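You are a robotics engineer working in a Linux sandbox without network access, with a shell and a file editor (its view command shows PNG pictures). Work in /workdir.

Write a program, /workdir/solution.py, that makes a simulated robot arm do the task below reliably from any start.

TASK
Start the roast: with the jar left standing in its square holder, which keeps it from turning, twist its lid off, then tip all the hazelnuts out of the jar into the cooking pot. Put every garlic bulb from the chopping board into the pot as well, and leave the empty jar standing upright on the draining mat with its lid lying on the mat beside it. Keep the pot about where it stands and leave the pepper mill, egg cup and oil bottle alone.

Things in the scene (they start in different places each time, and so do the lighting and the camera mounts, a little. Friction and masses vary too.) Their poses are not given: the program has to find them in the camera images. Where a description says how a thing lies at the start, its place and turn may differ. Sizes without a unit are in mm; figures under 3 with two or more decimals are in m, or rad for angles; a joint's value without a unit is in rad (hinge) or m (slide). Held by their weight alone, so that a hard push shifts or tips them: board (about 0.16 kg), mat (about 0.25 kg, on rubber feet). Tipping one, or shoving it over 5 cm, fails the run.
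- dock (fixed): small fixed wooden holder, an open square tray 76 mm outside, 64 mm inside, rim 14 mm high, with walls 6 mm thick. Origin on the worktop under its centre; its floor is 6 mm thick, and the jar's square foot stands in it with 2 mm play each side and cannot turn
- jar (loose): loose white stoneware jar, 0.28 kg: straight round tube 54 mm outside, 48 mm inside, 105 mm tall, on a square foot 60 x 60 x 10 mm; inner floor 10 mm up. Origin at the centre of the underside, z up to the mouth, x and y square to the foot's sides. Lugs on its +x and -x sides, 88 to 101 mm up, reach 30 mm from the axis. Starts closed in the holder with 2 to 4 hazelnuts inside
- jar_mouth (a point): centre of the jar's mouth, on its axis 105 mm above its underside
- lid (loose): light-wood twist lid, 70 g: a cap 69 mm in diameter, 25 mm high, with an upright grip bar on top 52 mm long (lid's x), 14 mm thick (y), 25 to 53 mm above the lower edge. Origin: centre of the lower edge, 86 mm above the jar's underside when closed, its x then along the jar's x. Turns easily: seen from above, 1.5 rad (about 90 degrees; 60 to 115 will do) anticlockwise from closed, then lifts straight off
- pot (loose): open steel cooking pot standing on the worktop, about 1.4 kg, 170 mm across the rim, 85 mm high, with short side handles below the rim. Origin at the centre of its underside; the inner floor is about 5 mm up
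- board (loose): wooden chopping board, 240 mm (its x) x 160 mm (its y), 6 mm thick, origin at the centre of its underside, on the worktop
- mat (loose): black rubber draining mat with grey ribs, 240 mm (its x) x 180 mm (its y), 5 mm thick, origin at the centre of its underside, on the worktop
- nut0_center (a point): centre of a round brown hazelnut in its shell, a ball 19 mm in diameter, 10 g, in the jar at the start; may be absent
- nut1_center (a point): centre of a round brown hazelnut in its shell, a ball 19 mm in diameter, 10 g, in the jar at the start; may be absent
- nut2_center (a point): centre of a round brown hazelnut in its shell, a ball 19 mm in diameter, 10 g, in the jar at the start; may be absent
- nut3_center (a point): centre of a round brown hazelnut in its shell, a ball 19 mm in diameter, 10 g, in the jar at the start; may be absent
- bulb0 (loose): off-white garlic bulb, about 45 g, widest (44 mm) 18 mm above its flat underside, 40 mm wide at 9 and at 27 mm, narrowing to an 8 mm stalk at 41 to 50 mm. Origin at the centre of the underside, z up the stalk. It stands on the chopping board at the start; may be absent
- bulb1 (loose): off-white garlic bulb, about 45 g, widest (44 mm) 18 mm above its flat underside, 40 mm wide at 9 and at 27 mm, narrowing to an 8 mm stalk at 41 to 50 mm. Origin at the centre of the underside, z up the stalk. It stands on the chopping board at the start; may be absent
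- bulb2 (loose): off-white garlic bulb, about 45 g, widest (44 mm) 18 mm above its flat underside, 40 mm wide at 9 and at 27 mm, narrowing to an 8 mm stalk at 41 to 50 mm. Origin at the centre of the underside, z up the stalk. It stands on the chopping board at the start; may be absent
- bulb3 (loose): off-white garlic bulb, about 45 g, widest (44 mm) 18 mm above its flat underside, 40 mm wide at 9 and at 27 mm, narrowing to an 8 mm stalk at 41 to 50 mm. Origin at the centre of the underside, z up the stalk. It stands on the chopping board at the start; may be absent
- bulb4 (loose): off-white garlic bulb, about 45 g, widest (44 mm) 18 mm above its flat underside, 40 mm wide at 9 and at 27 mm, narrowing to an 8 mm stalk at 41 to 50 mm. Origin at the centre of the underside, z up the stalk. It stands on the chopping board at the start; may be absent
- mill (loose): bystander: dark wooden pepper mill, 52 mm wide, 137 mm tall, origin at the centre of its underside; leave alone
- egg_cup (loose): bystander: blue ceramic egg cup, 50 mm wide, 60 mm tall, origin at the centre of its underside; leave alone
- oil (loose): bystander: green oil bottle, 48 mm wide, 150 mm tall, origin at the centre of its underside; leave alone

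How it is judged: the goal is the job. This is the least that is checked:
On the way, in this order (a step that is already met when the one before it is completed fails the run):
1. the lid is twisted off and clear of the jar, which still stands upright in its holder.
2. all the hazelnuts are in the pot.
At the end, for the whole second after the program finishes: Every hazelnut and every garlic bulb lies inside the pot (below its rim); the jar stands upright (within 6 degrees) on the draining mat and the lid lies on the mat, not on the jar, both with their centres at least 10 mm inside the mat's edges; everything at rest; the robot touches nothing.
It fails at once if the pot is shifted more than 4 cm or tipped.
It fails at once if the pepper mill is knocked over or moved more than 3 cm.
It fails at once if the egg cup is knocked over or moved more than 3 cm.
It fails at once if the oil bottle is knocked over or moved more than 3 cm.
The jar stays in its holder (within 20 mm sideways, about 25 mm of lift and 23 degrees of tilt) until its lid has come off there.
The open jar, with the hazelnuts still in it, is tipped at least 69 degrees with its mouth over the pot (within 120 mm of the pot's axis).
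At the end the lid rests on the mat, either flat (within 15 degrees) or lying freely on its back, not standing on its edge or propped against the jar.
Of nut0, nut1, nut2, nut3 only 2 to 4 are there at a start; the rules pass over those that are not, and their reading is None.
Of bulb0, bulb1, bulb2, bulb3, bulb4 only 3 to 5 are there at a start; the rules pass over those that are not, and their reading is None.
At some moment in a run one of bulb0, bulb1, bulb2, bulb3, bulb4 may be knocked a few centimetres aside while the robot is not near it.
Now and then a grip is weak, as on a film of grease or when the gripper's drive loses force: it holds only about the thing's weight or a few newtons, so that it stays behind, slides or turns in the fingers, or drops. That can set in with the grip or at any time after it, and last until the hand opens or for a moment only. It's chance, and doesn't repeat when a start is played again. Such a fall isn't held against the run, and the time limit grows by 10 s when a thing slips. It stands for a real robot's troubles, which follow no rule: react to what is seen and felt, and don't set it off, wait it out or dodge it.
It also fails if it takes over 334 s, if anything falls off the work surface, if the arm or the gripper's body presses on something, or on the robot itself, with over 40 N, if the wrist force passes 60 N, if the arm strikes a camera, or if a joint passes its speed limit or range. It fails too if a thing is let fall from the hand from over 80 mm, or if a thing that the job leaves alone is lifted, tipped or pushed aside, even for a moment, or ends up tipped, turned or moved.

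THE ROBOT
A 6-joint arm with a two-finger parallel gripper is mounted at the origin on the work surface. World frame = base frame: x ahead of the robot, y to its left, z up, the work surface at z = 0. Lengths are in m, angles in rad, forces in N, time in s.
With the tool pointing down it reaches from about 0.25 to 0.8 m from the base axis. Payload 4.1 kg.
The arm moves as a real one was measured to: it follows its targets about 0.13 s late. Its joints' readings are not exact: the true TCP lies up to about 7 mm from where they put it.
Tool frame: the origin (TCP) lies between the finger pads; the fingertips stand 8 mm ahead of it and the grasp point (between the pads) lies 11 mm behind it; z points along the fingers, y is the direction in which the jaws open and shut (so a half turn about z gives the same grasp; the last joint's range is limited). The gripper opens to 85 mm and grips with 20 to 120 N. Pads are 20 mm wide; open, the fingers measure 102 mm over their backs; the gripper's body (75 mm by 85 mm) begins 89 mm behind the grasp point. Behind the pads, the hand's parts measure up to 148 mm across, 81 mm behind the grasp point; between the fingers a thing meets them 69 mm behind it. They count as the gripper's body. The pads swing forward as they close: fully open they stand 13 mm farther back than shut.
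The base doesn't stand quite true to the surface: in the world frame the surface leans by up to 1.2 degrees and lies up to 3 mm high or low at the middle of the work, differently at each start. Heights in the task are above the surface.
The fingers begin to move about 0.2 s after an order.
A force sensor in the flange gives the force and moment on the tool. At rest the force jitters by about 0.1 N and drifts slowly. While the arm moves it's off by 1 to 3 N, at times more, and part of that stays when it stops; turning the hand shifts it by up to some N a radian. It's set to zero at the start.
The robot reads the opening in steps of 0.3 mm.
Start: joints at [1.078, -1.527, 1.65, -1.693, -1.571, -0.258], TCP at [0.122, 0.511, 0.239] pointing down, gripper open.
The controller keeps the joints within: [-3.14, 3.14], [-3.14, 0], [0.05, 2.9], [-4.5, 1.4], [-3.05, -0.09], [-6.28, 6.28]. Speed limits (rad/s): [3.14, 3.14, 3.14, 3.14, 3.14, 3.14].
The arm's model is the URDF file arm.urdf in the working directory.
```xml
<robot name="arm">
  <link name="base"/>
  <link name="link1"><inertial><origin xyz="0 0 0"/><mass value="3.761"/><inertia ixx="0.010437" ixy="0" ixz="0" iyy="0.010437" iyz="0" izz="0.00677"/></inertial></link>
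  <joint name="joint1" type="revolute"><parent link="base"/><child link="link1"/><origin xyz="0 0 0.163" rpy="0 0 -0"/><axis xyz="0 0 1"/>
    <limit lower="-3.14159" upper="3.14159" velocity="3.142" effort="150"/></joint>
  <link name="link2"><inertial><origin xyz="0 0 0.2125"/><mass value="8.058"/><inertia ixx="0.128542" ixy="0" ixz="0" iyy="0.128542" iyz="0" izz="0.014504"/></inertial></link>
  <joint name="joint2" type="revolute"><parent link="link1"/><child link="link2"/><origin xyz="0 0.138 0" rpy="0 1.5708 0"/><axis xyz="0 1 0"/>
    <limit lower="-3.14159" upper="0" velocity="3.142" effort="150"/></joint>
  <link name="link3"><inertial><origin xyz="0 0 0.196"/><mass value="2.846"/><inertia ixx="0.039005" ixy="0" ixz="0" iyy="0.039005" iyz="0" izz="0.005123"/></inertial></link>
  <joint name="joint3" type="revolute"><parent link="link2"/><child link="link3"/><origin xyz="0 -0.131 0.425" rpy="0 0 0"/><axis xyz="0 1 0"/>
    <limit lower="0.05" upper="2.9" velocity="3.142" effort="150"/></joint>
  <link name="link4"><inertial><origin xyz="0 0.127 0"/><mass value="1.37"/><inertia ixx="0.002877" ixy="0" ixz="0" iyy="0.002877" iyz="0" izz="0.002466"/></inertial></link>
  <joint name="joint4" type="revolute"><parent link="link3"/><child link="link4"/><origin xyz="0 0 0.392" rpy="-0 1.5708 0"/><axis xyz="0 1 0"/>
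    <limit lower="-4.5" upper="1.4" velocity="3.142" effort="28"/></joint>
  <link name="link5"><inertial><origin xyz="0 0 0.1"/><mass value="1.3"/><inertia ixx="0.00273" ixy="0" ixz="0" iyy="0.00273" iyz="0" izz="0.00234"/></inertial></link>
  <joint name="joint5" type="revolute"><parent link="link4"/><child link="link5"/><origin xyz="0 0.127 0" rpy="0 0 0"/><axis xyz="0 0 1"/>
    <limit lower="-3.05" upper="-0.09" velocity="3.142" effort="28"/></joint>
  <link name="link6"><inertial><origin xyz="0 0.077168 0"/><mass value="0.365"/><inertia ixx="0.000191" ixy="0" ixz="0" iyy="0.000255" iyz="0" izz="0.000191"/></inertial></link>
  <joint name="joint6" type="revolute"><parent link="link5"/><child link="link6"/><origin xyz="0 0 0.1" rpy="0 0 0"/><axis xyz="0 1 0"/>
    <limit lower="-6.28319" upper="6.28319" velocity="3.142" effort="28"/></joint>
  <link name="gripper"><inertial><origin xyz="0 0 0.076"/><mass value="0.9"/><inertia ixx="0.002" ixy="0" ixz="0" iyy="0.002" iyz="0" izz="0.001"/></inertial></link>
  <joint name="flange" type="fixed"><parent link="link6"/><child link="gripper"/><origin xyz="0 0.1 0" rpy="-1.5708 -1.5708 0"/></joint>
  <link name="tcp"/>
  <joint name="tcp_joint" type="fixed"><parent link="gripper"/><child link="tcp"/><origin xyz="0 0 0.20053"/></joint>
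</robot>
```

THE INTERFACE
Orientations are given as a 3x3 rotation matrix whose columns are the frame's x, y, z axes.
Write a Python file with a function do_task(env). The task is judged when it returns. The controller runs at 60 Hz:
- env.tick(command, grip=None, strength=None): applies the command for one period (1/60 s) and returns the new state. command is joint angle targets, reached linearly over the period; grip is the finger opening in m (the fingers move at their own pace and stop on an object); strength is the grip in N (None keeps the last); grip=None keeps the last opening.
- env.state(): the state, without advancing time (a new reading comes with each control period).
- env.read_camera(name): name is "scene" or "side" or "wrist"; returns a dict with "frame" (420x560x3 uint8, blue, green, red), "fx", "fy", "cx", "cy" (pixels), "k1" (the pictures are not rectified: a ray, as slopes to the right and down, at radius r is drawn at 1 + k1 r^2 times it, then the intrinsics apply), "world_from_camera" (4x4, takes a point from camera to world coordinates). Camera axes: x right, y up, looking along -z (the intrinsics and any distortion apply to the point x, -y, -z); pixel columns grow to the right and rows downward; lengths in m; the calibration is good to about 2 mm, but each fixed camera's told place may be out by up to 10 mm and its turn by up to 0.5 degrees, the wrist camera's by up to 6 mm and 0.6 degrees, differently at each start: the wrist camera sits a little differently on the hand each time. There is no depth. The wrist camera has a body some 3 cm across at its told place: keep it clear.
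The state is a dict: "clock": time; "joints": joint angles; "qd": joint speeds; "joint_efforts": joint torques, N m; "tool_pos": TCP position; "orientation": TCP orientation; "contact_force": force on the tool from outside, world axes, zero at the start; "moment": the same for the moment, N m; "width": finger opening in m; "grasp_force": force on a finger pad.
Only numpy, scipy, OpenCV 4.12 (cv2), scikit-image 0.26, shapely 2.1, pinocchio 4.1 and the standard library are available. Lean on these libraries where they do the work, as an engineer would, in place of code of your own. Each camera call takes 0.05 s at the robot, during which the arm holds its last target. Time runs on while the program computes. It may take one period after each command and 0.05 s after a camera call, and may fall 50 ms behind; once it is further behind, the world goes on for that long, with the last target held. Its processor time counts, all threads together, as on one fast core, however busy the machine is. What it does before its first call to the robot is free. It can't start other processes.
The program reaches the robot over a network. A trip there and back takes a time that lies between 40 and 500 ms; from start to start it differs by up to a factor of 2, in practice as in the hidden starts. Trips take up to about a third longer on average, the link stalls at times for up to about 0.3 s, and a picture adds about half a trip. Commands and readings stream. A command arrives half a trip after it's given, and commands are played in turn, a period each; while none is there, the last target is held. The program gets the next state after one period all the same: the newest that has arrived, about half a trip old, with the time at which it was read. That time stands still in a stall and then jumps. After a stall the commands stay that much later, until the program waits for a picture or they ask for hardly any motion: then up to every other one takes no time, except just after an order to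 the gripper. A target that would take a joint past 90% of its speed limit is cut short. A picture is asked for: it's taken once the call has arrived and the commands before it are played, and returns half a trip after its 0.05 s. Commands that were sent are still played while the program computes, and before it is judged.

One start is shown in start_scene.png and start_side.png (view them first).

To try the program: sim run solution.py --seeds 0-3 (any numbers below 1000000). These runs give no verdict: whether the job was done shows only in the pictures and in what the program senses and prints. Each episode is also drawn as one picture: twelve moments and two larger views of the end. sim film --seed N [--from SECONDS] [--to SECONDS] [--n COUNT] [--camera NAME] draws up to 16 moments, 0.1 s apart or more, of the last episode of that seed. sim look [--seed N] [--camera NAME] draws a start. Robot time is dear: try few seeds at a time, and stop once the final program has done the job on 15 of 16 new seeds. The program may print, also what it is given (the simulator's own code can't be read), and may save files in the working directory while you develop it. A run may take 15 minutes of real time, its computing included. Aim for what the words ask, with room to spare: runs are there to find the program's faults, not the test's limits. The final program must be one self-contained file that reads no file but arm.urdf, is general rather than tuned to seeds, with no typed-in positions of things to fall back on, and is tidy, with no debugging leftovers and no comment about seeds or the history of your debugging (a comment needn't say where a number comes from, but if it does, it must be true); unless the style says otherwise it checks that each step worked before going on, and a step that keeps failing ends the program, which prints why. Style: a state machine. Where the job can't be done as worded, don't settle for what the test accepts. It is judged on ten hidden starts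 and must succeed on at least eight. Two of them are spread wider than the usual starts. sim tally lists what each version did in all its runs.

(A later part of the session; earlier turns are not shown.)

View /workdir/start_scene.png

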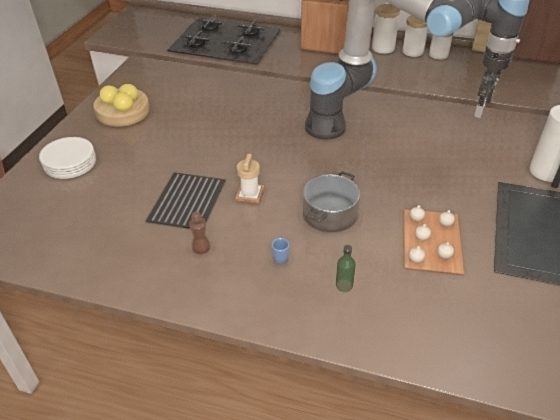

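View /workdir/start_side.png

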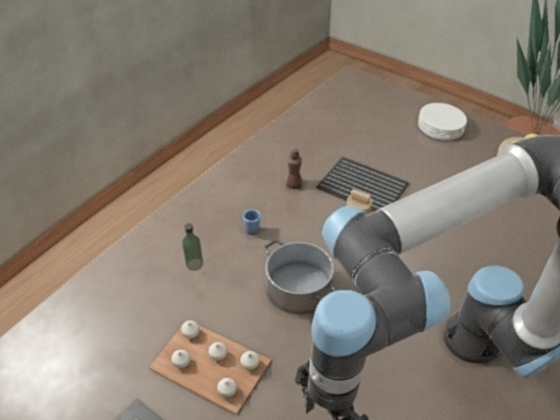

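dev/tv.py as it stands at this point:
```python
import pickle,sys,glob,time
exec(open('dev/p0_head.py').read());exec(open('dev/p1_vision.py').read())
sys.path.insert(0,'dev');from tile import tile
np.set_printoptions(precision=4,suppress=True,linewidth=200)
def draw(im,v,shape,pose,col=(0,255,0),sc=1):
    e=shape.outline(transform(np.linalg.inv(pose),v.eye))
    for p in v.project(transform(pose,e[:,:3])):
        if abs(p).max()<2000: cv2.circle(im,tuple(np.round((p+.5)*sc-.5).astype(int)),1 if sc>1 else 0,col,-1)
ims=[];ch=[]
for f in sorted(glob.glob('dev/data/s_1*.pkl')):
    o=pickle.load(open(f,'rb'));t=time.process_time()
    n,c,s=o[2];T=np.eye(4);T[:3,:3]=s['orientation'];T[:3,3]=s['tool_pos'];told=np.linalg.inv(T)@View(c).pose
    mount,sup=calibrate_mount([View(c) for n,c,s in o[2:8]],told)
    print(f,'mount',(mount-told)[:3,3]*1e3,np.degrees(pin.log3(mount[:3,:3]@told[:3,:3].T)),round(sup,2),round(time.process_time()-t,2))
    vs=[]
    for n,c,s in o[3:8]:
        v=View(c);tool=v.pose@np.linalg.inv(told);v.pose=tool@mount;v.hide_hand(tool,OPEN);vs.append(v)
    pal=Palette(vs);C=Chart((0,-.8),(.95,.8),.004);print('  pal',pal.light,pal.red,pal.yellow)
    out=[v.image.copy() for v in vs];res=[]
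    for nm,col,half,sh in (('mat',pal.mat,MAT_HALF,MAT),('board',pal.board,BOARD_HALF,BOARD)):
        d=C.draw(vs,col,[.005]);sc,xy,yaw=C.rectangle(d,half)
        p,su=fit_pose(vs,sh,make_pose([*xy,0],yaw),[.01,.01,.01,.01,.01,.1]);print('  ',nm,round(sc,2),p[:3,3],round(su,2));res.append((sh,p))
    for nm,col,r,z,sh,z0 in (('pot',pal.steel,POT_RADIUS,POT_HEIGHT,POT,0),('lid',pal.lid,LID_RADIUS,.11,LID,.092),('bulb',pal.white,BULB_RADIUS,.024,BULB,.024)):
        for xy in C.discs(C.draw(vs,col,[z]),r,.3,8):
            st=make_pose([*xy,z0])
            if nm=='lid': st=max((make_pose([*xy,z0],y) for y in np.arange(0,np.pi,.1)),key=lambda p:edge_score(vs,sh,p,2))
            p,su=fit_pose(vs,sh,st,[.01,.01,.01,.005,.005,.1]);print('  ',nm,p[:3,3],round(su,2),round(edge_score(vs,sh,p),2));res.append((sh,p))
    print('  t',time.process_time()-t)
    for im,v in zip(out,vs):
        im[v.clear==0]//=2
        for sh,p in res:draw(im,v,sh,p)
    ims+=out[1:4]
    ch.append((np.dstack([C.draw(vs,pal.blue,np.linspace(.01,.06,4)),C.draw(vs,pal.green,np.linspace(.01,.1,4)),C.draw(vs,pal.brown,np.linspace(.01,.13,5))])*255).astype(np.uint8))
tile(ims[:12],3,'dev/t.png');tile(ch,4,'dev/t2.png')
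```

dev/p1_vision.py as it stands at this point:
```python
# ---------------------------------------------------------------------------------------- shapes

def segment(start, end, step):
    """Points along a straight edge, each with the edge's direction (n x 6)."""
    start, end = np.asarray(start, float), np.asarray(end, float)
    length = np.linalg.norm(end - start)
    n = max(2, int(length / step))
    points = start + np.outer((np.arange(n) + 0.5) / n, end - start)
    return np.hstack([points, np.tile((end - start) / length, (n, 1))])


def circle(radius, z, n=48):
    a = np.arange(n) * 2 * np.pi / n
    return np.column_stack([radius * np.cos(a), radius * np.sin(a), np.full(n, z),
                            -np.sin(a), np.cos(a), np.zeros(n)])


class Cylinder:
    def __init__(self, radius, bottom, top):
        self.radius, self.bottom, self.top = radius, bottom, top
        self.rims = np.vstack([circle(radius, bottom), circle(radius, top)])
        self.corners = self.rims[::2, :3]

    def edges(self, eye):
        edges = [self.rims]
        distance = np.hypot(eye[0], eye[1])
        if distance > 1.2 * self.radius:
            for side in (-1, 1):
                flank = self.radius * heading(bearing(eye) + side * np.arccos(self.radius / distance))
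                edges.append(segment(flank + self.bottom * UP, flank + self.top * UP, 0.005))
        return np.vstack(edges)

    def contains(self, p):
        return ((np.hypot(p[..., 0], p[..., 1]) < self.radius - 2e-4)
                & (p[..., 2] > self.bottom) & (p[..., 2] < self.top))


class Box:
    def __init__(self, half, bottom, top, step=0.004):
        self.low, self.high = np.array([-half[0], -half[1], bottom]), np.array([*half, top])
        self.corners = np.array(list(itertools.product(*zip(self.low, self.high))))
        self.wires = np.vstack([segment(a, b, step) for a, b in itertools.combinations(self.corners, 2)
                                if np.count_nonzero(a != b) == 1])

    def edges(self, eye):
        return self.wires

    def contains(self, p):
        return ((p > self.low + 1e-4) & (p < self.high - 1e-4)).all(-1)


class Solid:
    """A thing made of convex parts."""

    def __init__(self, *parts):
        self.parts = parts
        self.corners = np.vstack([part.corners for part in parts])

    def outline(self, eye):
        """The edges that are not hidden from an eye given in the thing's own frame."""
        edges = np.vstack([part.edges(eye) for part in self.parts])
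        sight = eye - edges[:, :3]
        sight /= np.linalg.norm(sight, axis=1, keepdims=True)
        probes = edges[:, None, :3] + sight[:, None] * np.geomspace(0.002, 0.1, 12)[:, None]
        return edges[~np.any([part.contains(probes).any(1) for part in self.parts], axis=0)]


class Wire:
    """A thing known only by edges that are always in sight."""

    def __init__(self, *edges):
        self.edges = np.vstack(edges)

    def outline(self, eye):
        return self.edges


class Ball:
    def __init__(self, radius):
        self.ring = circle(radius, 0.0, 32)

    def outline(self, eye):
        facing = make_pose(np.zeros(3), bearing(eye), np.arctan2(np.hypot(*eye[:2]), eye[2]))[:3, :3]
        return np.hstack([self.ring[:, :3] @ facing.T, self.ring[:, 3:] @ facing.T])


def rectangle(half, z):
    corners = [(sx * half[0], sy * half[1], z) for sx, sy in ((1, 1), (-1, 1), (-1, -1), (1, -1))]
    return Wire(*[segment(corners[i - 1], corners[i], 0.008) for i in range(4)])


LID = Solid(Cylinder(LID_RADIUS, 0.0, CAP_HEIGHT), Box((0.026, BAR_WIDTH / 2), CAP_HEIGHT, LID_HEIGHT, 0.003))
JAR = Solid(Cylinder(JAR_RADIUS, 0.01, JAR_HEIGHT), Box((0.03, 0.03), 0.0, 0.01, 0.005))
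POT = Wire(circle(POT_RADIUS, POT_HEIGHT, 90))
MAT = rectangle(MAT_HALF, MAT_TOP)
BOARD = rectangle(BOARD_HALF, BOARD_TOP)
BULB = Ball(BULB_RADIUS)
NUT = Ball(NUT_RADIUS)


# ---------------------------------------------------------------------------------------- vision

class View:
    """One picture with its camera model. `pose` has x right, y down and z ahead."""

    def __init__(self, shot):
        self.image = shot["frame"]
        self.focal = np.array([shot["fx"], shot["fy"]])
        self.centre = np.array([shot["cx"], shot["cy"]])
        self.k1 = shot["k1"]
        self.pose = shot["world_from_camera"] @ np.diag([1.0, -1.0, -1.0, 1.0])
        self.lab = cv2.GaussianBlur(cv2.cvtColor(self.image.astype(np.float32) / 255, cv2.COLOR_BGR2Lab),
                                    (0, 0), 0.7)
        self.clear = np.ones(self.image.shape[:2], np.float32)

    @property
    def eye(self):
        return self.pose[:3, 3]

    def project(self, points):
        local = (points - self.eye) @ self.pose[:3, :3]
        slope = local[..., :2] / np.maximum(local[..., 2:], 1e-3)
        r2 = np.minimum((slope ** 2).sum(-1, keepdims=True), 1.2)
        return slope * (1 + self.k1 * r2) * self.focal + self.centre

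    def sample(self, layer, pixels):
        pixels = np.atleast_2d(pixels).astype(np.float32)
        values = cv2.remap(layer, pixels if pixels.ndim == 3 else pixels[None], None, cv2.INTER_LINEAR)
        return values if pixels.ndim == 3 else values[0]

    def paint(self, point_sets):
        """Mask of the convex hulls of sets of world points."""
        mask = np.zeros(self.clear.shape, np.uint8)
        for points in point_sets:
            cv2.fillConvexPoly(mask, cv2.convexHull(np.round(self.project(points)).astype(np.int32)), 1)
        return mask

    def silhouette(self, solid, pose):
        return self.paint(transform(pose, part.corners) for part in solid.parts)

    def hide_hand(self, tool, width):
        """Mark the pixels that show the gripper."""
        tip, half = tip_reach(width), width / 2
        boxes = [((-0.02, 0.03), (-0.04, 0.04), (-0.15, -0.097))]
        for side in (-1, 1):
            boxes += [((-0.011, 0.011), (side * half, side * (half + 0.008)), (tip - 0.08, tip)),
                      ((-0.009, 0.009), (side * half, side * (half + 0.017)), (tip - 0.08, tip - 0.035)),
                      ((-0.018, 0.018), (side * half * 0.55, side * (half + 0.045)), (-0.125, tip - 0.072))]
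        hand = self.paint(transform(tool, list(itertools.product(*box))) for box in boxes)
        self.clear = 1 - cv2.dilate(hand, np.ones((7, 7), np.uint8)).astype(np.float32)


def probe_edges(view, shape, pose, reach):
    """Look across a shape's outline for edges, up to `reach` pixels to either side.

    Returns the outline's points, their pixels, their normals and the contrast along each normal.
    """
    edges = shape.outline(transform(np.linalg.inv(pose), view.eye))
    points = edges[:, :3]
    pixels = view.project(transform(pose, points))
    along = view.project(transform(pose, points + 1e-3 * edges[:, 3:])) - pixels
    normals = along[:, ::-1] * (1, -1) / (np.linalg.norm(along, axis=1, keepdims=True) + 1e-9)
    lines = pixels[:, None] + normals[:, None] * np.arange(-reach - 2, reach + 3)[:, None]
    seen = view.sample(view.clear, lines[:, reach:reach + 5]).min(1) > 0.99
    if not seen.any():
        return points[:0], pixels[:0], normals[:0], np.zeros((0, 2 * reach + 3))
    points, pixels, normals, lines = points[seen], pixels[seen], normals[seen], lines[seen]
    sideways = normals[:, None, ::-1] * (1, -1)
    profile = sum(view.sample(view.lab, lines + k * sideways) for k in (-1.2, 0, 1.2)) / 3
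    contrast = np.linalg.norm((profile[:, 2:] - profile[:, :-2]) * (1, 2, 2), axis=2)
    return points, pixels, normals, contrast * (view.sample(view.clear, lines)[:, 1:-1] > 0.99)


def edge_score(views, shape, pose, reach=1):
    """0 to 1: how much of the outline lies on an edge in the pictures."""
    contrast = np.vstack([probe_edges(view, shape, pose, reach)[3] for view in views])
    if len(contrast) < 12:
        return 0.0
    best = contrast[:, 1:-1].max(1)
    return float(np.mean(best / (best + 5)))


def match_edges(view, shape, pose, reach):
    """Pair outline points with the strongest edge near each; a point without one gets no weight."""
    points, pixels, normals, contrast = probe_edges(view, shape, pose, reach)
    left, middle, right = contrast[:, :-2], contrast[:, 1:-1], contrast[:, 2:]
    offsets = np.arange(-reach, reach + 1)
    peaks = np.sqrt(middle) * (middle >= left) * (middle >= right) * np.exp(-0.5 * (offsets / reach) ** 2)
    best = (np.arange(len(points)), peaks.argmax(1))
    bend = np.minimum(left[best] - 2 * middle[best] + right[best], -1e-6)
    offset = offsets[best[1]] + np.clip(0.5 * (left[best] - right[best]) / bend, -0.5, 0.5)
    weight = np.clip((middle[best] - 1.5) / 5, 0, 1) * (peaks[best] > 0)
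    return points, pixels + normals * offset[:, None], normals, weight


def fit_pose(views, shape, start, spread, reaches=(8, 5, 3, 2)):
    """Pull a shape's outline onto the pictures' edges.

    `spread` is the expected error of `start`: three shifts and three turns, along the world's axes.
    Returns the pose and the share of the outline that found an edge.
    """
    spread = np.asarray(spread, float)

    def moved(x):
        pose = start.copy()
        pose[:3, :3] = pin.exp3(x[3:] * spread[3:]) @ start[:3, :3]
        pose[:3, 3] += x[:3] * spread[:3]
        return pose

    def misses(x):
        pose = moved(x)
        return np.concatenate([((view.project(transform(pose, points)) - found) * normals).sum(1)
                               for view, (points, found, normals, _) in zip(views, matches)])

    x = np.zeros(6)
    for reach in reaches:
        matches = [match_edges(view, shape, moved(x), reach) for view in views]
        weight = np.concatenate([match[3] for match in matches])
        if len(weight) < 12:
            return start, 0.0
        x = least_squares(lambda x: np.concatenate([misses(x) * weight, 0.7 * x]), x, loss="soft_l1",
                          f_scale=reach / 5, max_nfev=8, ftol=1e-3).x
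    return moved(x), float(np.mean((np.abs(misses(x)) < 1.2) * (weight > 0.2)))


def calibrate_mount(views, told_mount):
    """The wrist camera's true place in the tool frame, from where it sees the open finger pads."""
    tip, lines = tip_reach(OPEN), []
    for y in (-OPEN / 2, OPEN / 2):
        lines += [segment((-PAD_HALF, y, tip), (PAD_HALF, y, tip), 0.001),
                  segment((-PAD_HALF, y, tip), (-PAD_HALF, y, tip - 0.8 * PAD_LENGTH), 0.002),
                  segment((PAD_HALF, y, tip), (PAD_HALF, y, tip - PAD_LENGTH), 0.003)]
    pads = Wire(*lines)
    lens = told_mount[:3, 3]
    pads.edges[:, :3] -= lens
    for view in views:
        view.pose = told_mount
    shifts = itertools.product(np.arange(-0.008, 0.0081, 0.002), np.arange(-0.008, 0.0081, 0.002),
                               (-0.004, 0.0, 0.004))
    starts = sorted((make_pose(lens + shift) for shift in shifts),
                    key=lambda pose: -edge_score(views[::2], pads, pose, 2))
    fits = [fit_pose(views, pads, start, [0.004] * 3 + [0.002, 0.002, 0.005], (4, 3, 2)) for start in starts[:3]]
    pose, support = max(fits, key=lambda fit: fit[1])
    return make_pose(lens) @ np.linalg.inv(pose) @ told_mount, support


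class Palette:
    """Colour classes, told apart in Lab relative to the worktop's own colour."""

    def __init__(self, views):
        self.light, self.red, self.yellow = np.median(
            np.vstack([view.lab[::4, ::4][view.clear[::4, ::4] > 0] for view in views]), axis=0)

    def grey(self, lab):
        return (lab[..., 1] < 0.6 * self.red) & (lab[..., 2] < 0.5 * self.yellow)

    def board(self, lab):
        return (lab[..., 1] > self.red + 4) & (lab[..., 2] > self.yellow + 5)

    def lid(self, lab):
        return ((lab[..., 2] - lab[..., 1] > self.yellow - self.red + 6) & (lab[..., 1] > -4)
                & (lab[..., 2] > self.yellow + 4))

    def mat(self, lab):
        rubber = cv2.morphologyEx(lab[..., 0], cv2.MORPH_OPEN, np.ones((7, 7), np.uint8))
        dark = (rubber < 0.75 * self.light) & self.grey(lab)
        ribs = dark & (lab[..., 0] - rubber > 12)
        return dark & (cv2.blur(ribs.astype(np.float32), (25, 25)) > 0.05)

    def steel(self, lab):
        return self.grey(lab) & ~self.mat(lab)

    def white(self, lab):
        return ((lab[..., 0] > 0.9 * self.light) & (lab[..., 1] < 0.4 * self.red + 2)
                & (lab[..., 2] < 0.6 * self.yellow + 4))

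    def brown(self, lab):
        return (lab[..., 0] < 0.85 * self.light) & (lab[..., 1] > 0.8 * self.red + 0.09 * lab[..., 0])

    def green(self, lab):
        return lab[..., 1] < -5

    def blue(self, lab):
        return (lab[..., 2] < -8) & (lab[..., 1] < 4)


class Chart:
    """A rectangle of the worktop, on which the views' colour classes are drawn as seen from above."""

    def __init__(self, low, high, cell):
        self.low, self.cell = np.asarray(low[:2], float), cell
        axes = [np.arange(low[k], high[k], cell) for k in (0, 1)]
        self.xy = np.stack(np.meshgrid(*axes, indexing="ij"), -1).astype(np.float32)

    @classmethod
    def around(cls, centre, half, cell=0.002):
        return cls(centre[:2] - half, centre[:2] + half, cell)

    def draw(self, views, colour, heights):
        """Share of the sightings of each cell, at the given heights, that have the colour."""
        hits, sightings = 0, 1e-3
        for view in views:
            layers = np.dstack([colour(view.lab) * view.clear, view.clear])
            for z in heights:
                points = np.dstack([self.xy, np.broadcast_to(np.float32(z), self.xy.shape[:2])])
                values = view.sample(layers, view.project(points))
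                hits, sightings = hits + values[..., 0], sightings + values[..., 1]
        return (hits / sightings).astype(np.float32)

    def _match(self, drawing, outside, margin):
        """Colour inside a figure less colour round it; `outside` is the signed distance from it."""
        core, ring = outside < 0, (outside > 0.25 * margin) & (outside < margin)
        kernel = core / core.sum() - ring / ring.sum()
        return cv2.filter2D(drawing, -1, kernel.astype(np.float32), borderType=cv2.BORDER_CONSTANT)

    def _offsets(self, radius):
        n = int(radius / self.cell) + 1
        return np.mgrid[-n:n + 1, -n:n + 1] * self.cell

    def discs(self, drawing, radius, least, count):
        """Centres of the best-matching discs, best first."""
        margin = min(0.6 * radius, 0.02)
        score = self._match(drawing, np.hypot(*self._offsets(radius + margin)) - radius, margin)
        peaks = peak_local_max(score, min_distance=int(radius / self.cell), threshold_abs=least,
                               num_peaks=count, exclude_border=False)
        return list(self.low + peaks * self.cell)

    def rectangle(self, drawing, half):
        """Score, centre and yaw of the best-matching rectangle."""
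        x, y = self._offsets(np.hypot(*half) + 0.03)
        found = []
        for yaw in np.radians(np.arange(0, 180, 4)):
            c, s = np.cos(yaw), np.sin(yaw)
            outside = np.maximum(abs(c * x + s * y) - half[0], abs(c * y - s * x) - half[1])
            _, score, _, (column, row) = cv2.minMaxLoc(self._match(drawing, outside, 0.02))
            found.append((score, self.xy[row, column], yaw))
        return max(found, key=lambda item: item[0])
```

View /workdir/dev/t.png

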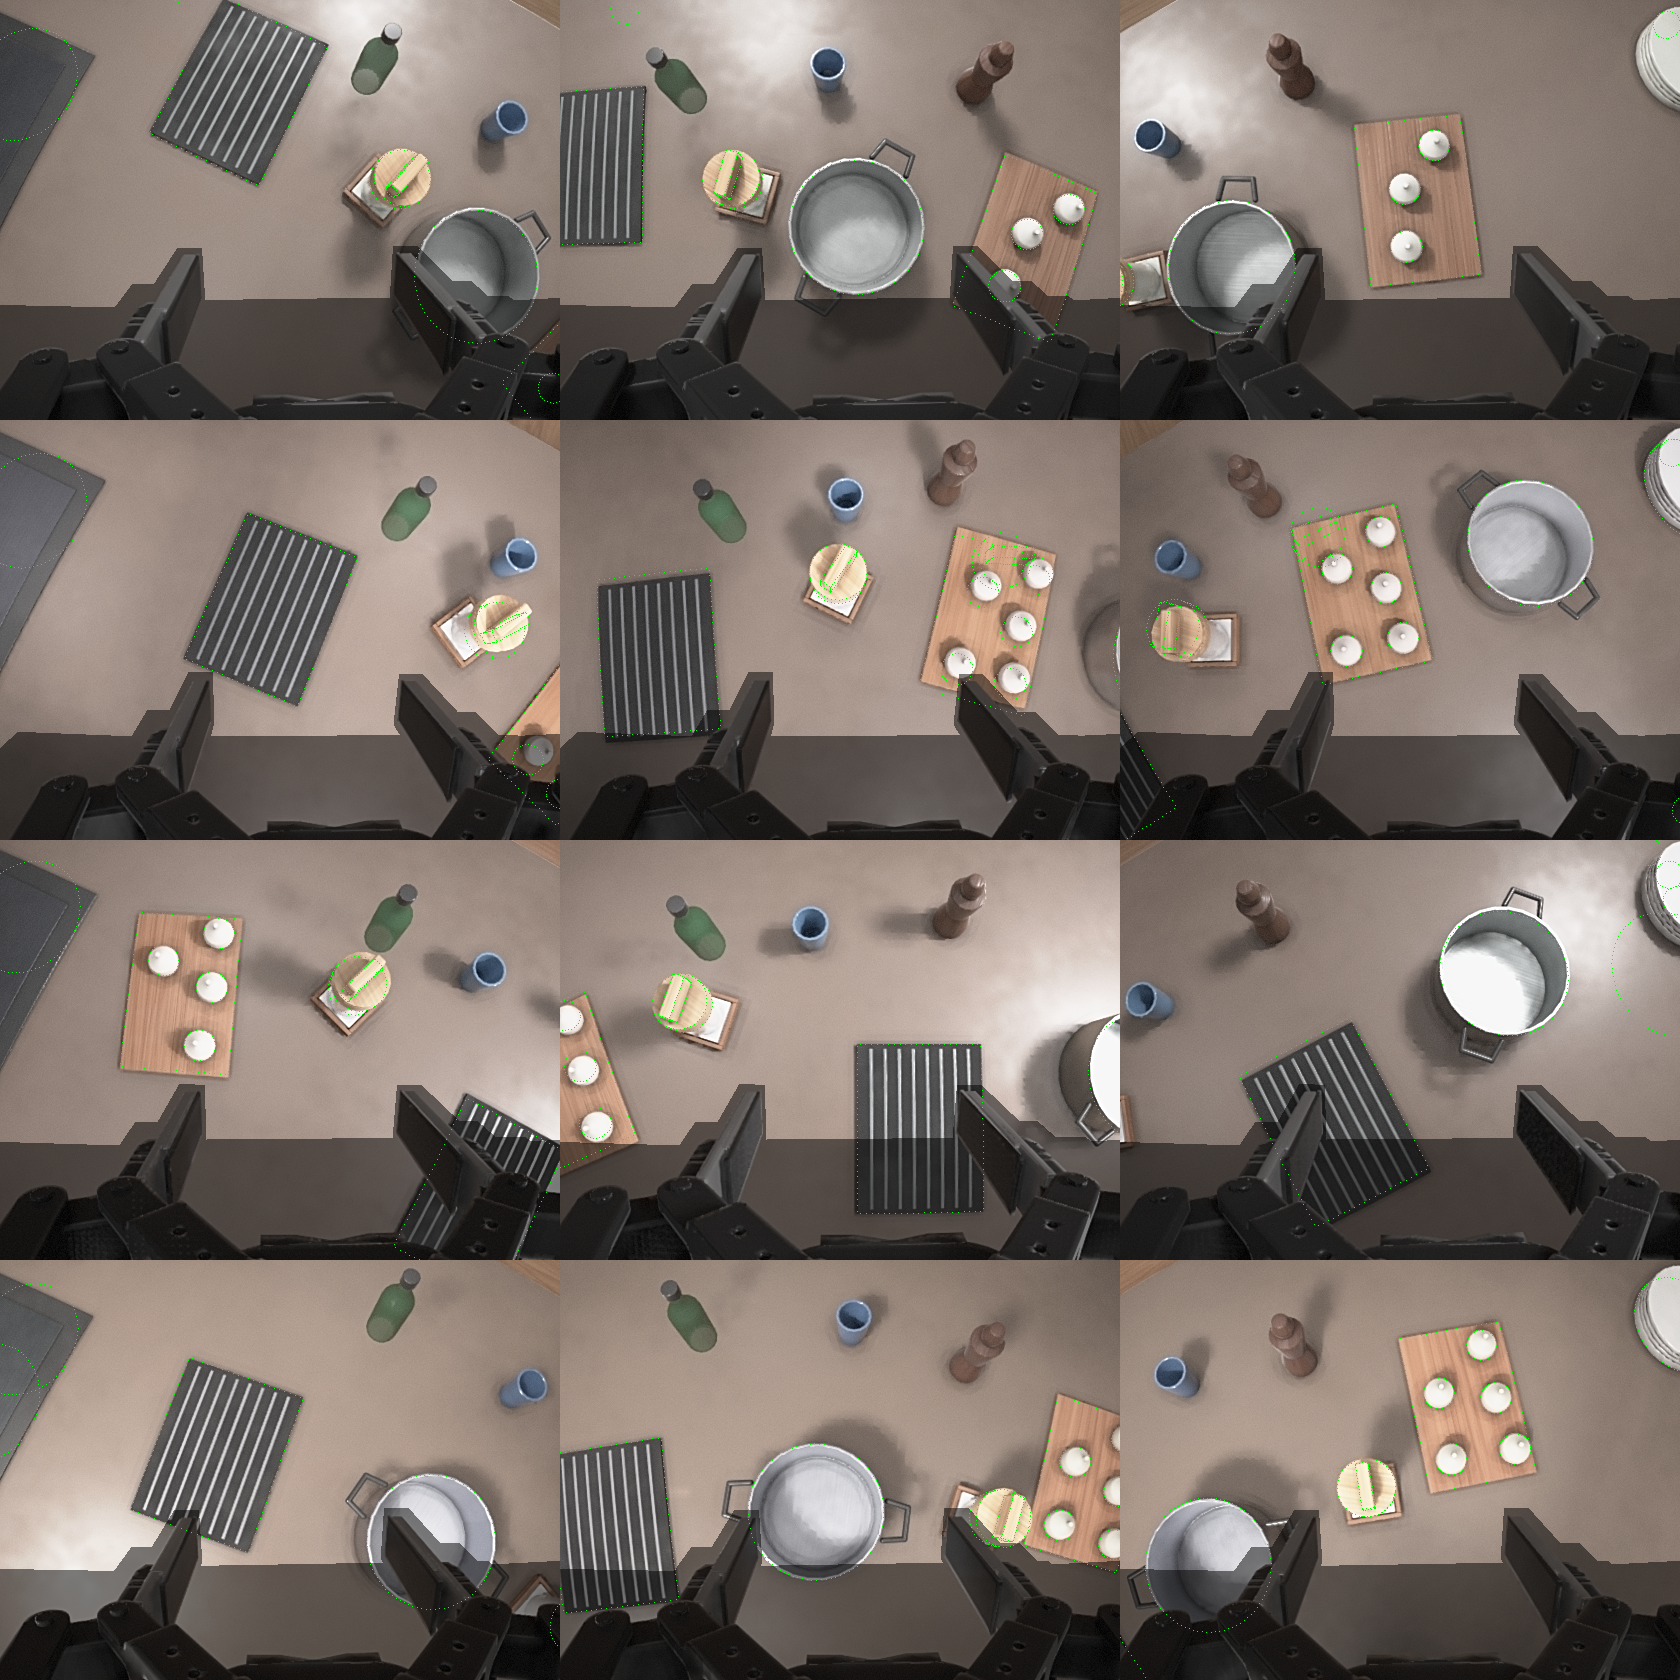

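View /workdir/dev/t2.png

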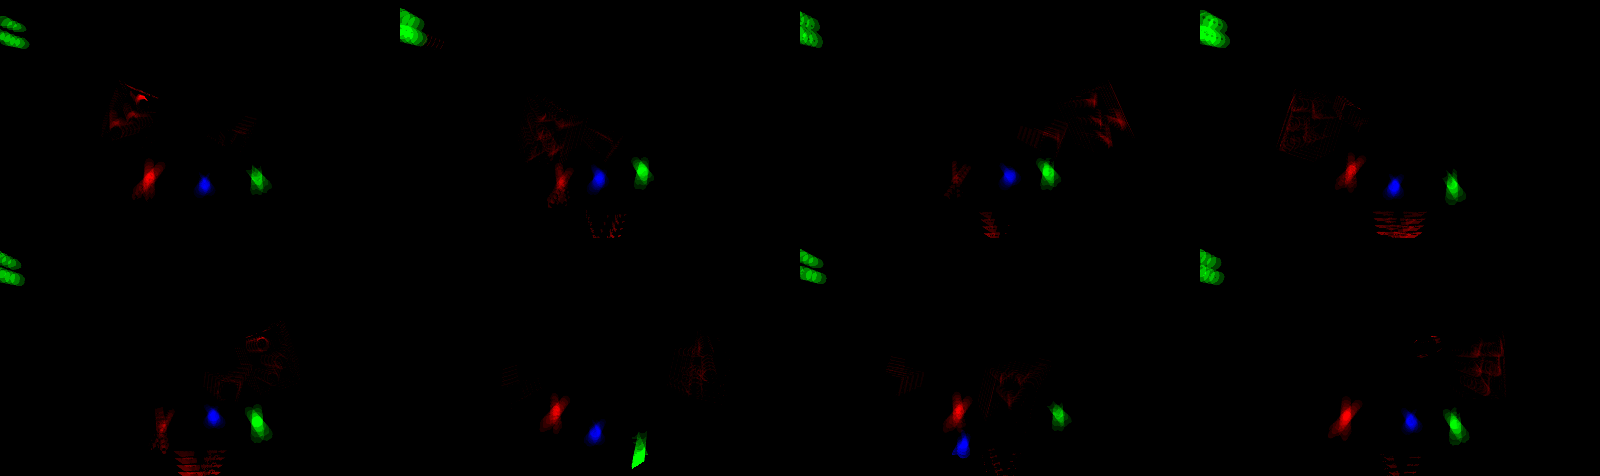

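```bash
cd /workdir; python - <<'E'
s=open('dev/p1_vision.py').read()
a=s.index("        boxes = [((-0.02, 0.03)");b=s.index("        hand = self.paint(")
s=s[:a]+'''        boxes = [((-0.02, 0.016), (-0.04, 0.04), (-0.14, -0.097))]
        for side in (-1, 1):
            boxes += [((-0.010, 0.010), (side * half, side * (half + 0.008)), (tip - 0.075, tip)),
                      ((-0.006, 0.006), (side * half, side * (half + 0.017)), (tip - 0.075, tip - 0.04)),
                      ((-0.016, 0.016), (side * half * 0.6, side * (half + 0.04)), (-0.12, tip - 0.082))]
'''+s[b:]
s=s.replace("return self.grey(lab) & ~self.mat(lab)","return (lab[..., 2] < 0.5 * self.yellow) & ~self.mat(lab)")
s=s.replace("return (lab[..., 0] < 0.85 * self.light) & (lab[..., 1] > 0.8 * self.red + 0.09 * lab[..., 0])",
"return ((lab[..., 0] < self.light) & (lab[..., 1] > self.red + 2) & (lab[..., 2] > 2)\n                & (lab[..., 1] > 0.8 * lab[..., 2]))")
s=s.replace("""        self.corners = self.rims[::2, :3]
""","""        self.corners = self.rims[::2, :3]
        self.skin = np.vstack([circle(radius, z, 12)[:, :3]
                               for z in np.linspace(bottom, top, 2 + int((top - bottom) / 0.02))])
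""").replace("""        self.corners = np.array(list(itertools.product(*zip(self.low, self.high))))
""","""        self.corners = self.skin = np.array(list(itertools.product(*zip(self.low, self.high))))
""").replace("self.corners = np.vstack([part.corners for part in parts])","self.skin = np.vstack([part.skin for part in parts])")
s=s.replace("""        self.ring = circle(radius, 0.0, 32)
""","""        self.radius = radius
        self.ring = circle(radius, 0.0, 32)
        self.skin = np.vstack([self.ring[::3, :3], -radius * UP])
""")
open('dev/p1_vision.py','w').write(s)
E
cat > dev/p2_motion.py <<'E'
# ---------------------------------------------------------------------------------------- motion

Plan = namedtuple("Plan", "times hands joints")

# Something to keep clear of: an upright tube about (x, y); `inner` is 0 for a solid one.
Obstacle = namedtuple("Obstacle", "x y inner outer top")


def shifted(hand, offset):
    return np.concatenate([hand[:3] + offset, hand[3:]])


def backed_off(hand, distance):
    return shifted(hand, -distance * tool_pose(hand)[:3, 2])


def hand_at(point, depth, yaw, tilt=0.0):
    """The hand pose that has `point` on the tool's axis at tool z = `depth`."""
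    return backed_off(np.array([*point, yaw, tilt]), depth)


class Kinematics:
    """Paths for the arm and the room they leave."""

    # Spheres (joint, centre, radius) that cover the arm. The first three are the wrist's.
    LINKS = np.array([(6, 0, 0.06, 0, 0.045), (5, 0, 0, 0.1, 0.05), (5, 0, -0.02, 0.1, 0.05),
                      (5, 0, 0, 0.04, 0.045), (4, 0, 0.127, -0.01, 0.05), (4, 0, 0.06, 0, 0.045)]
                     + [(3, 0, 0, z, 0.045) for z in np.linspace(0.1, 0.392, 6)] + [(3, 0, 0, 0, 0.06)]
                     + [(2, 0, 0, z, 0.06) for z in np.linspace(0, 0.425, 7)]
                     + [(1, 0, 0, z, 0.075) for z in (0.0, -0.06, -0.12)])

    def __init__(self):
        self.model = pin.buildModelFromUrdf("arm.urdf")
        self.data = self.model.createData()
        self.tcp = self.model.getFrameId("tcp")
        self.low = self.model.lowerPositionLimit + 0.15
        self.high = self.model.upperPositionLimit - 0.15
        self.link_of = self.LINKS[:, 0].astype(int)

    def hand(self, joints):
        pin.framesForwardKinematics(self.model, self.data, joints)
        tool = self.data.oMf[self.tcp].homogeneous
        return np.array([*tool[:3, 3], bearing(tool[:3, 1]) + np.pi / 2, np.arctan2(tool[2, 0], -tool[2, 2])])

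    def solve(self, hand, joints):
        """Joint angles near `joints` for a hand pose; None if it is out of reach."""
        goal = pin.SE3(tool_pose(hand))
        for _ in range(15):
            jacobian = pin.computeFrameJacobian(self.model, self.data, joints, self.tcp)
            error = pin.log(self.data.oMf[self.tcp].actInv(goal)).vector
            if np.abs(error).max() < 2e-5:
                within = (joints > self.low).all() and (joints < self.high).all()
                return joints if within and joints[2] > 0.4 else None
            step = np.linalg.solve(jacobian.T @ jacobian + 1e-6 * np.eye(6), jacobian.T @ error)
            joints = joints + step * min(1.0, 0.4 / np.abs(step).max())
        return None

    def plan(self, hand, joints, goals, pace=1.0):
        """A smooth path through hand poses, swinging round the base; None if out of reach."""
        def polar(h):
            return np.array([np.hypot(h[0], h[1]), bearing(h), h[2], h[3] - bearing(h), h[4]])

        knots = [polar(hand)]
        for goal in goals:
            knot = polar(goal)
            knot[3] = knots[-1][3] + wrap(knot[3] - knots[-1][3])
            if abs(knot[3]) > 5.6:
                knot[3] -= np.copysign(2 * np.pi, knot[3])
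            knots.append(knot)
        legs = np.diff(knots, axis=0)
        lengths = np.maximum(np.linalg.norm(legs[:, :3] * (1, 0.55, 1), axis=1),
                             0.3 * np.linalg.norm(legs[:, 3:], axis=1))
        spans = np.maximum(np.sqrt(lengths / 0.3), lengths / 0.33) / pace + 0.02
        overlaps = 0.3 * np.minimum(spans[:-1], spans[1:])
        starts = np.concatenate([[0.0], np.cumsum(spans[:-1] - overlaps)])
        total = starts[-1] + spans[-1]
        times = np.linspace(0, total, 6 + int(total * pace * 12))
        s = np.clip((times[:, None] - starts) / spans, 0, 1)
        r, azimuth, z, turn, tilt = (knots[0] + (s ** 3 * (10 - 15 * s + 6 * s * s)) @ legs).T
        hands = np.column_stack([r * np.cos(azimuth), r * np.sin(azimuth), z, turn + azimuth, tilt])
        path = [joints]
        for h in hands[1:]:
            path.append(self.solve(h, path[-1]))
            if path[-1] is None:
                return None
        path = np.array(path)
        fastest = np.abs(np.diff(path, axis=0)).max() / times[1]
        return Plan(times * max(1.0, fastest / 2.0), hands, path)

    @staticmethod
    def gripper_spheres(width, lens):
        """Spheres (x, y, z, radius) in the tool frame that cover the gripper and its camera."""
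        tip, half = tip_reach(width), width / 2
        spheres = [(*lens, 0.025)] + [(0, 0, z, 0.045) for z in (-0.13, -0.165, -0.2)]
        for side in (-1, 1):
            spheres += [(x, side * (half + 0.004), tip - back, 0.005)
                        for x in (-0.006, 0.006) for back in (0.005, 0.02, 0.035, 0.05)]
            spheres += [(0, side * (half + 0.009), tip - 0.055, 0.011),
                        (0, side * (half + 0.010), tip - 0.078, 0.018),
                        (0, side * (0.03 + 0.3 * width), -0.095, 0.02), (0, side * 0.042, -0.125, 0.025)]
        return np.array(spheres)

    def sweep(self, path, carried):
        """World centres (step, sphere, xyz) and radii of the tool's spheres, then of the arm's."""
        centres = []
        for joints in path:
            pin.framesForwardKinematics(self.model, self.data, joints)
            frames = np.array([frame.homogeneous for frame in self.data.oMi])[self.link_of]
            links = np.einsum("nij,nj->ni", frames[:, :3, :3], self.LINKS[:, 1:4]) + frames[:, :3, 3]
            centres.append(np.vstack([transform(self.data.oMf[self.tcp].homogeneous, carried[:, :3]), links]))
        return np.array(centres), np.concatenate([carried[:, 3], self.LINKS[:, 4]])

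    def self_clearance(self, centres, radii):
        """Least gap between the tool and the arm, and between the wrist and the upper arm or base."""
        link = np.concatenate([np.full(len(radii) - len(self.link_of), 7), self.link_of])
        apart = link[:, None] - self.link_of >= 3
        touch = radii[:, None] + self.LINKS[:, 4]
        return min((cdist(step, step[link < 7]) - touch)[apart].min() for step in centres)


def obstacle_clearance(centres, radii, obstacles):
    """Per step, the least gap between a set of spheres and the obstacles."""
    x, y, inner, outer, top = np.array(obstacles).T
    distance = np.hypot(centres[..., :1] - x, centres[..., 1:2] - y)
    beside = np.maximum(distance - outer, np.where(inner > 0, inner - distance, -1))
    above = centres[..., 2:] - top
    gap = np.where((beside > 0) & (above > 0), np.hypot(beside, above), np.maximum(beside, above))
    return (gap - radii[:, None]).min((1, 2))


class Robot:
    """Streams plans to the arm, works the gripper and takes pictures, allowing for the link's delay."""

    def __init__(self, env, kinematics):
        self.env, self.kinematics = env, kinematics
        self.state = env.state()
        self.joints = np.array(self.state["joints"])
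        self.hand = kinematics.hand(self.joints)
        self.opening = OPEN
        self.picture_times = []
        tool = np.eye(4)
        tool[:3, :3], tool[:3, 3] = self.state["orientation"], self.state["tool_pos"]
        self.told_mount = self.mount = np.linalg.inv(tool) @ View(self.shot("wrist")).pose

    @property
    def width(self):
        return self.state["width"]

    @property
    def tool(self):
        return tool_pose(self.hand)

    @property
    def reaction_time(self):
        """From an event at the robot to the arm's answer: a trip and the arm's own lag."""
        return np.median(self.picture_times) + 0.1

    def tick(self, joints=None, **gripper):
        if joints is not None:
            self.joints = joints
        self.state = self.env.tick(self.joints, **gripper)
        return self.state

    def wait(self, seconds):
        for _ in range(int(seconds * RATE)):
            self.tick()

    def settle(self):
        """Wait until the readings show the arm at rest on its target."""
        for _ in range(3 * RATE):
            state = self.tick()
            if np.abs(state["joints"] - self.joints).max() < 1.5e-3 and np.abs(state["qd"]).max() < 0.015:
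                return

    def wrench(self):
        """Force and moment on the tool, averaged over a few readings."""
        states = [self.tick() for _ in range(6)]
        return np.mean([np.concatenate([s["contact_force"], s["moment"]]) for s in states], axis=0)

    def follow(self, plan, stop=None):
        """Play a plan, braking early once `stop(state)` holds. Returns whether it ran to its end."""
        spline = CubicSpline(plan.times, plan.joints, bc_type="clamped")
        t, rate, stopped = 0.0, 1.0, False
        while t < plan.times[-1] and rate > 0:
            t = min(t + rate / RATE, plan.times[-1])
            state = self.tick(spline(t))
            stopped = stopped or bool(stop and stop(state))
            rate -= 0.1 * stopped
        self.hand = self.kinematics.hand(self.joints)
        self.settle()
        return not (stopped or (stop and stop(self.state)))

    def creep(self, offset, force):
        """Move slowly by `offset` until something pushes back with `force`. Returns whether it did."""
        start = self.joints
        goal = self.kinematics.solve(shifted(self.hand, offset), start)
        if goal is None:
            raise StepFailed("the way down is out of reach")
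        distance = np.linalg.norm(offset)
        steps = int(distance / 0.002 * self.reaction_time * RATE) + 1
        rest = self.wrench()[:3]
        touched = False
        for step in range(1, steps + int(self.reaction_time * RATE)):
            state = self.tick(start + (goal - start) * min(1.0, step / steps))
            if (rest - state["contact_force"]) @ offset / distance > force:
                touched = True
                for joints in np.linspace(self.joints, state["joints"], 6):
                    self.tick(joints)
                break
        self.hand = self.kinematics.hand(self.joints)
        self.settle()
        return touched

    def grip(self, opening, strength=None):
        """Order an opening and wait until the fingers have come to rest. Returns their width."""
        before = last = self.width
        self.opening = opening
        since = self.tick(grip=opening, strength=strength)["clock"]
        for _ in range(4 * RATE):
            state = self.tick()
            if abs(self.width - last) > 5e-4:
                last, since = self.width, state["clock"]
            moved = abs(self.width - before) > 0.002
            if abs(self.width - opening) < 0.001 or (moved and state["clock"] - since > 0.25):
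                break
        return self.width

    def preshape(self, opening):
        """Order an opening without waiting for it."""
        self.opening = opening
        self.tick(grip=opening)

    def shot(self, camera):
        before = self.tick()["clock"]
        shot = self.env.read_camera(camera)
        self.picture_times.append(max(0.1, self.tick()["clock"] - before))
        return shot

    def calibrated(self, shot):
        """A wrist picture as a view with the true mount and the gripper masked."""
        view = View(shot)
        tool = view.pose @ np.linalg.inv(self.told_mount)
        view.pose = tool @ self.mount
        view.hide_hand(tool, self.width)
        return view

    def look(self):
        return self.calibrated(self.shot("wrist"))


E
cat > dev/p3_job.py <<'E'
class Job:
    def __init__(self, env):
        self.kinematics = Kinematics()
        self.robot = Robot(env, self.kinematics)
    def go(self, *goals, pace=1.0):
        r=self.robot
        p=self.kinematics.plan(r.hand,r.joints,[np.array(g,float) for g in goals],pace)
        r.follow(p)
    def over(self, point, distance, yaw=None, tilt=0.0):
        """camera looks straight down on point"""
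        yaw=bearing(point) if yaw is None else yaw
        cam=(tool_pose([0,0,0,yaw,tilt])@self.robot.mount)[:3,3]
        return np.array([*(point+distance*UP-cam),yaw,tilt])
    def run(self):
        r=self.robot;np.set_printoptions(precision=4,suppress=True,linewidth=200)
        shots=[]
        for a in np.radians([56,28,0,-28,-56]):
            self.go([*(.41*heading(a))[:2],.43,a,.34]);shots.append(r.shot('wrist'))
        r.mount,su=calibrate_mount([View(s) for s in shots],r.told_mount);print((r.mount-r.told_mount)[:3,3],su,r.reaction_time)
        vs=[r.calibrated(s) for s in shots];pal=Palette(vs);C=Chart((0,-.7),(.85,.7),.004)
        sp=[.01,.01,.01,.01,.01,.1]
        sc,xy,yaw=C.rectangle(C.draw(vs,pal.mat,[.005]),MAT_HALF);mat=fit_pose(vs,MAT,make_pose([*xy,0],yaw),sp)[0]
        pot=max((fit_pose(vs,POT,make_pose([*xy,0]),sp) for xy in C.discs(C.draw(vs,pal.steel,[.085]),.085,.3,4) if np.hypot(*xy)<.75),key=lambda f:f[1])[0]
        xy=C.discs(C.draw(vs,pal.lid,[.11]),LID_RADIUS,.3,1)[0]
        def fitlid(vs,p):
            st=max((make_pose(p,y) for y in np.arange(0,np.pi,.1)),key=lambda p:edge_score(vs,LID,p,2))
            return fit_pose(vs,LID,st,sp,(14,8,5,3,2))
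        lid=fitlid(vs,[*xy,.092])[0];print('survey',mat[:3,3],pot[:3,3],lid[:3,3])
        self.go(self.over(mat[:3,3],.42,tilt=.12));mat,su=fit_pose([r.look()],MAT,mat,sp,(12,8,5,3,2));print('mat',mat[:3,3],mat[:3,2],su)
        self.go(self.over(pot[:3,3],.42,tilt=.12));pot,su=fit_pose([r.look()],POT,pot,sp,(12,8,5,3,2));print('pot',pot[:3,3],su)
        az=bearing(lid[:3,3]);yaw=az+wrap(bearing(lid[:3,0])-az,np.pi);vs=[]
        for y in (yaw+np.pi/2,yaw-np.pi/2,yaw):
            self.go([*(lid[:3,3]+.095*UP),y,0]);vs.append(r.look());f=fitlid(vs[-1:],lid[:3,3]);print('lid',f[0][:3,3],bearing(f[0][:3,0]),f[1])
        lid,su=fit_pose(vs,LID,f[0],sp);print('lid all',lid[:3,3],lid[:3,2],su)
        yaw=yaw+wrap(bearing(lid[:3,0])-yaw,np.pi)
        r.preshape(.045);self.go([*(lid[:3,3]+.04*UP),yaw,0],pace=.5);w0=r.wrench()
        print('w',r.grip(0,40),r.state['grasp_force'],r.wrench()-w0);r.look()
        for k in range(3):
            self.go(r.hand+[0,0,0,.51,0],pace=.5);print('tw',r.width,r.wrench()-w0)
        self.go(shifted(r.hand,.012*UP),pace=.4);print('up',r.width,r.wrench()-w0)
        self.go(shifted(r.hand,.05*UP),pace=.4);print('up',r.width,r.wrench()-w0);r.look()
        p=transform(mat,[.065,0,.005]);z=r.hand[2]+.03
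        self.go([*r.hand[:2],z,*r.hand[3:]],[*p[:2],z,r.hand[3],0],[*(p+.05*UP),r.hand[3],0]);w0=r.wrench()
        print('touch',r.creep(-.02*UP,4),r.hand[2]-p[2]-.04,r.wrench()-w0);r.grip(OPEN);self.go(shifted(r.hand,.07*UP));r.look()
        jar=make_pose(lid[:3,3]-LID_SEAT*UP,yaw)
        self.go(shifted(r.hand,.1*UP),self.over(jar[:3,3],.36,tilt=.1));v=r.look();f=fit_pose([v],JAR,jar,[.004,.004,.004,.01,.01,.05]);print('jar',jar[:3,3],f[0][:3,3],f[1])
        g=jar[:3,3]+.062*UP;b=np.radians(50);y=az+(np.pi/2 if az<0 else -np.pi/2) if np.hypot(*g[:2])<.55 else az
        h=hand_at(g,-.019,y,b);pre=backed_off(h,.06)
        self.go([*pre[:2],.25,*pre[3:]],pre);v=r.look();f=fit_pose([v],JAR,jar,[.004,.004,.004,.01,.01,.05]);print('jar',f[0][:3,3],f[1])
        jar=f[0];h=hand_at(jar[:3,3]+.062*UP,-.019,y,b);w0=r.wrench();self.go(h,pace=.4);print('in',r.wrench()-w0);r.look()
        print('w',r.grip(0,80),r.state['grasp_force'],r.wrench()-w0);r.look()
        self.go(shifted(r.hand,.12*UP),pace=.5);print('up',r.width,r.wrench()-w0);r.look()
        held=np.linalg.inv(tool_pose(h))@jar
        y=bearing(pot[:3,3])+(np.pi/2 if bearing(pot[:3,3])>0 else -np.pi/2);hs=[]
        for pitch in np.radians([0,40,70,90,105,115]):
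            T=tool_pose([0,0,0,y,b-pitch])@held;P=transform(T,JAR.skin);m=transform(T,[0,0,.105])
            o=pot[:3,3]-.015*heading(y)-m;o[2]=pot[2,3]+.102-P[:,2].min();hs.append([*o,y,b-pitch])
        self.go(hs[0],pace=.7);r.look()
        for h in hs[1:]: self.go(h,pace=.5);r.look()
        r.wait(1);r.look();self.go(*hs[::-1][1:]);r.look()
        p=transform(mat,[-.04,0,.005]);y=bearing(p);h=hand_at(p+.072*UP,-.019,y if np.hypot(*p[:2])>.55 else hs[0][3],b)
        self.go([*h[:2],.2,*h[3:]],h,pace=.7);r.look();w0=r.wrench()
        print('touch',r.creep(-.02*UP,5),r.hand[2]-h[2]+.01,r.wrench()-w0);r.grip(OPEN);self.go(backed_off(r.hand,.07),pace=.5);r.look()
        self.go(shifted(r.hand,.12*UP),self.over(p,.36,tilt=.1));r.look()
        self.go(self.over(pot[:3,3],.36,tilt=.1));r.look()

def do_task(env):
    Job(env).run()
E
cat > dev/rec.py <<'E'

_do=do_task
def do_task(env):
    import pickle,traceback
    class Rec:
        def __init__(s): s.log=[];s.shots=[];s.last=None
        def state(s): return env.state()
        def tick(s,q,grip=None,strength=None):
            st=env.tick(q,grip,strength);s.last=st
            s.log.append(np.r_[st['clock'],st['tool_pos'],st['contact_force'],st['moment'],st['width'],st['grasp_force'],st['joints'],q]);return st
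        def read_camera(s,n):
            c=env.read_camera(n);s.shots.append((n,c,env.state()));return c
    r=Rec()
    try: _do(r)
    except Exception: print(traceback.format_exc())
    finally:
        tag='%06d'%(int(r.shots[0][1]['frame'][::7,::7].sum())%1000000);print('tag',tag)
        pickle.dump((r.shots,np.array(r.log,np.float32)),open('dev/data/r_%s.pkl'%tag,'wb'))
E
cat > dev/build.sh <<'E'
cd /workdir; cat dev/p0_head.py dev/p1_vision.py dev/p2_motion.py dev/p3_job.py > solution.py; cat solution.py dev/rec.py > dev/run.py
E
sh dev/build.sh; sim run dev/run.py --seeds 13
```

```text
seed 13: ran (1.77 s, 0.09 s of it while the program computed)
  peaks (forces smoothed over 0.04 s; joint_speed as a share of its limit): {'wrist_N': 0.02, 'joint_speed': 0.0}
  printed:
    Traceback (most recent call last):
      File "/workdir/dev/run.py", line 760, in do_task
        try: _do(r)
             ~~~^^^
      File "/workdir/dev/run.py", line 746, in do_task
        Job(env).run()
        ~~~~~~~~~~~~^^
      File "/workdir/dev/run.py", line 696, in run
        self.go([*(.41*heading(a))[:2],.43,a,.34]);shots.append(r.shot('wrist'))
        ~~~~~~~^^^^^^^^^^^^^^^^^^^^^^^^^^^^^^^^^^^
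      File "/workdir/dev/run.py", line 686, in go
        r.follow(p)
        ~~~~~~~~^^^
      File "/workdir/dev/run.py", line 610, in follow
        spline = CubicSpline(plan.times, plan.joints, bc_type="clamped")
                             ^^^^^^^^^^
    AttributeError: 'NoneType' object has no attribute 'times'
    
    tag 906615
seed 13 drawn, picture: /workdir/pics/film_16_13.png
1 run
```

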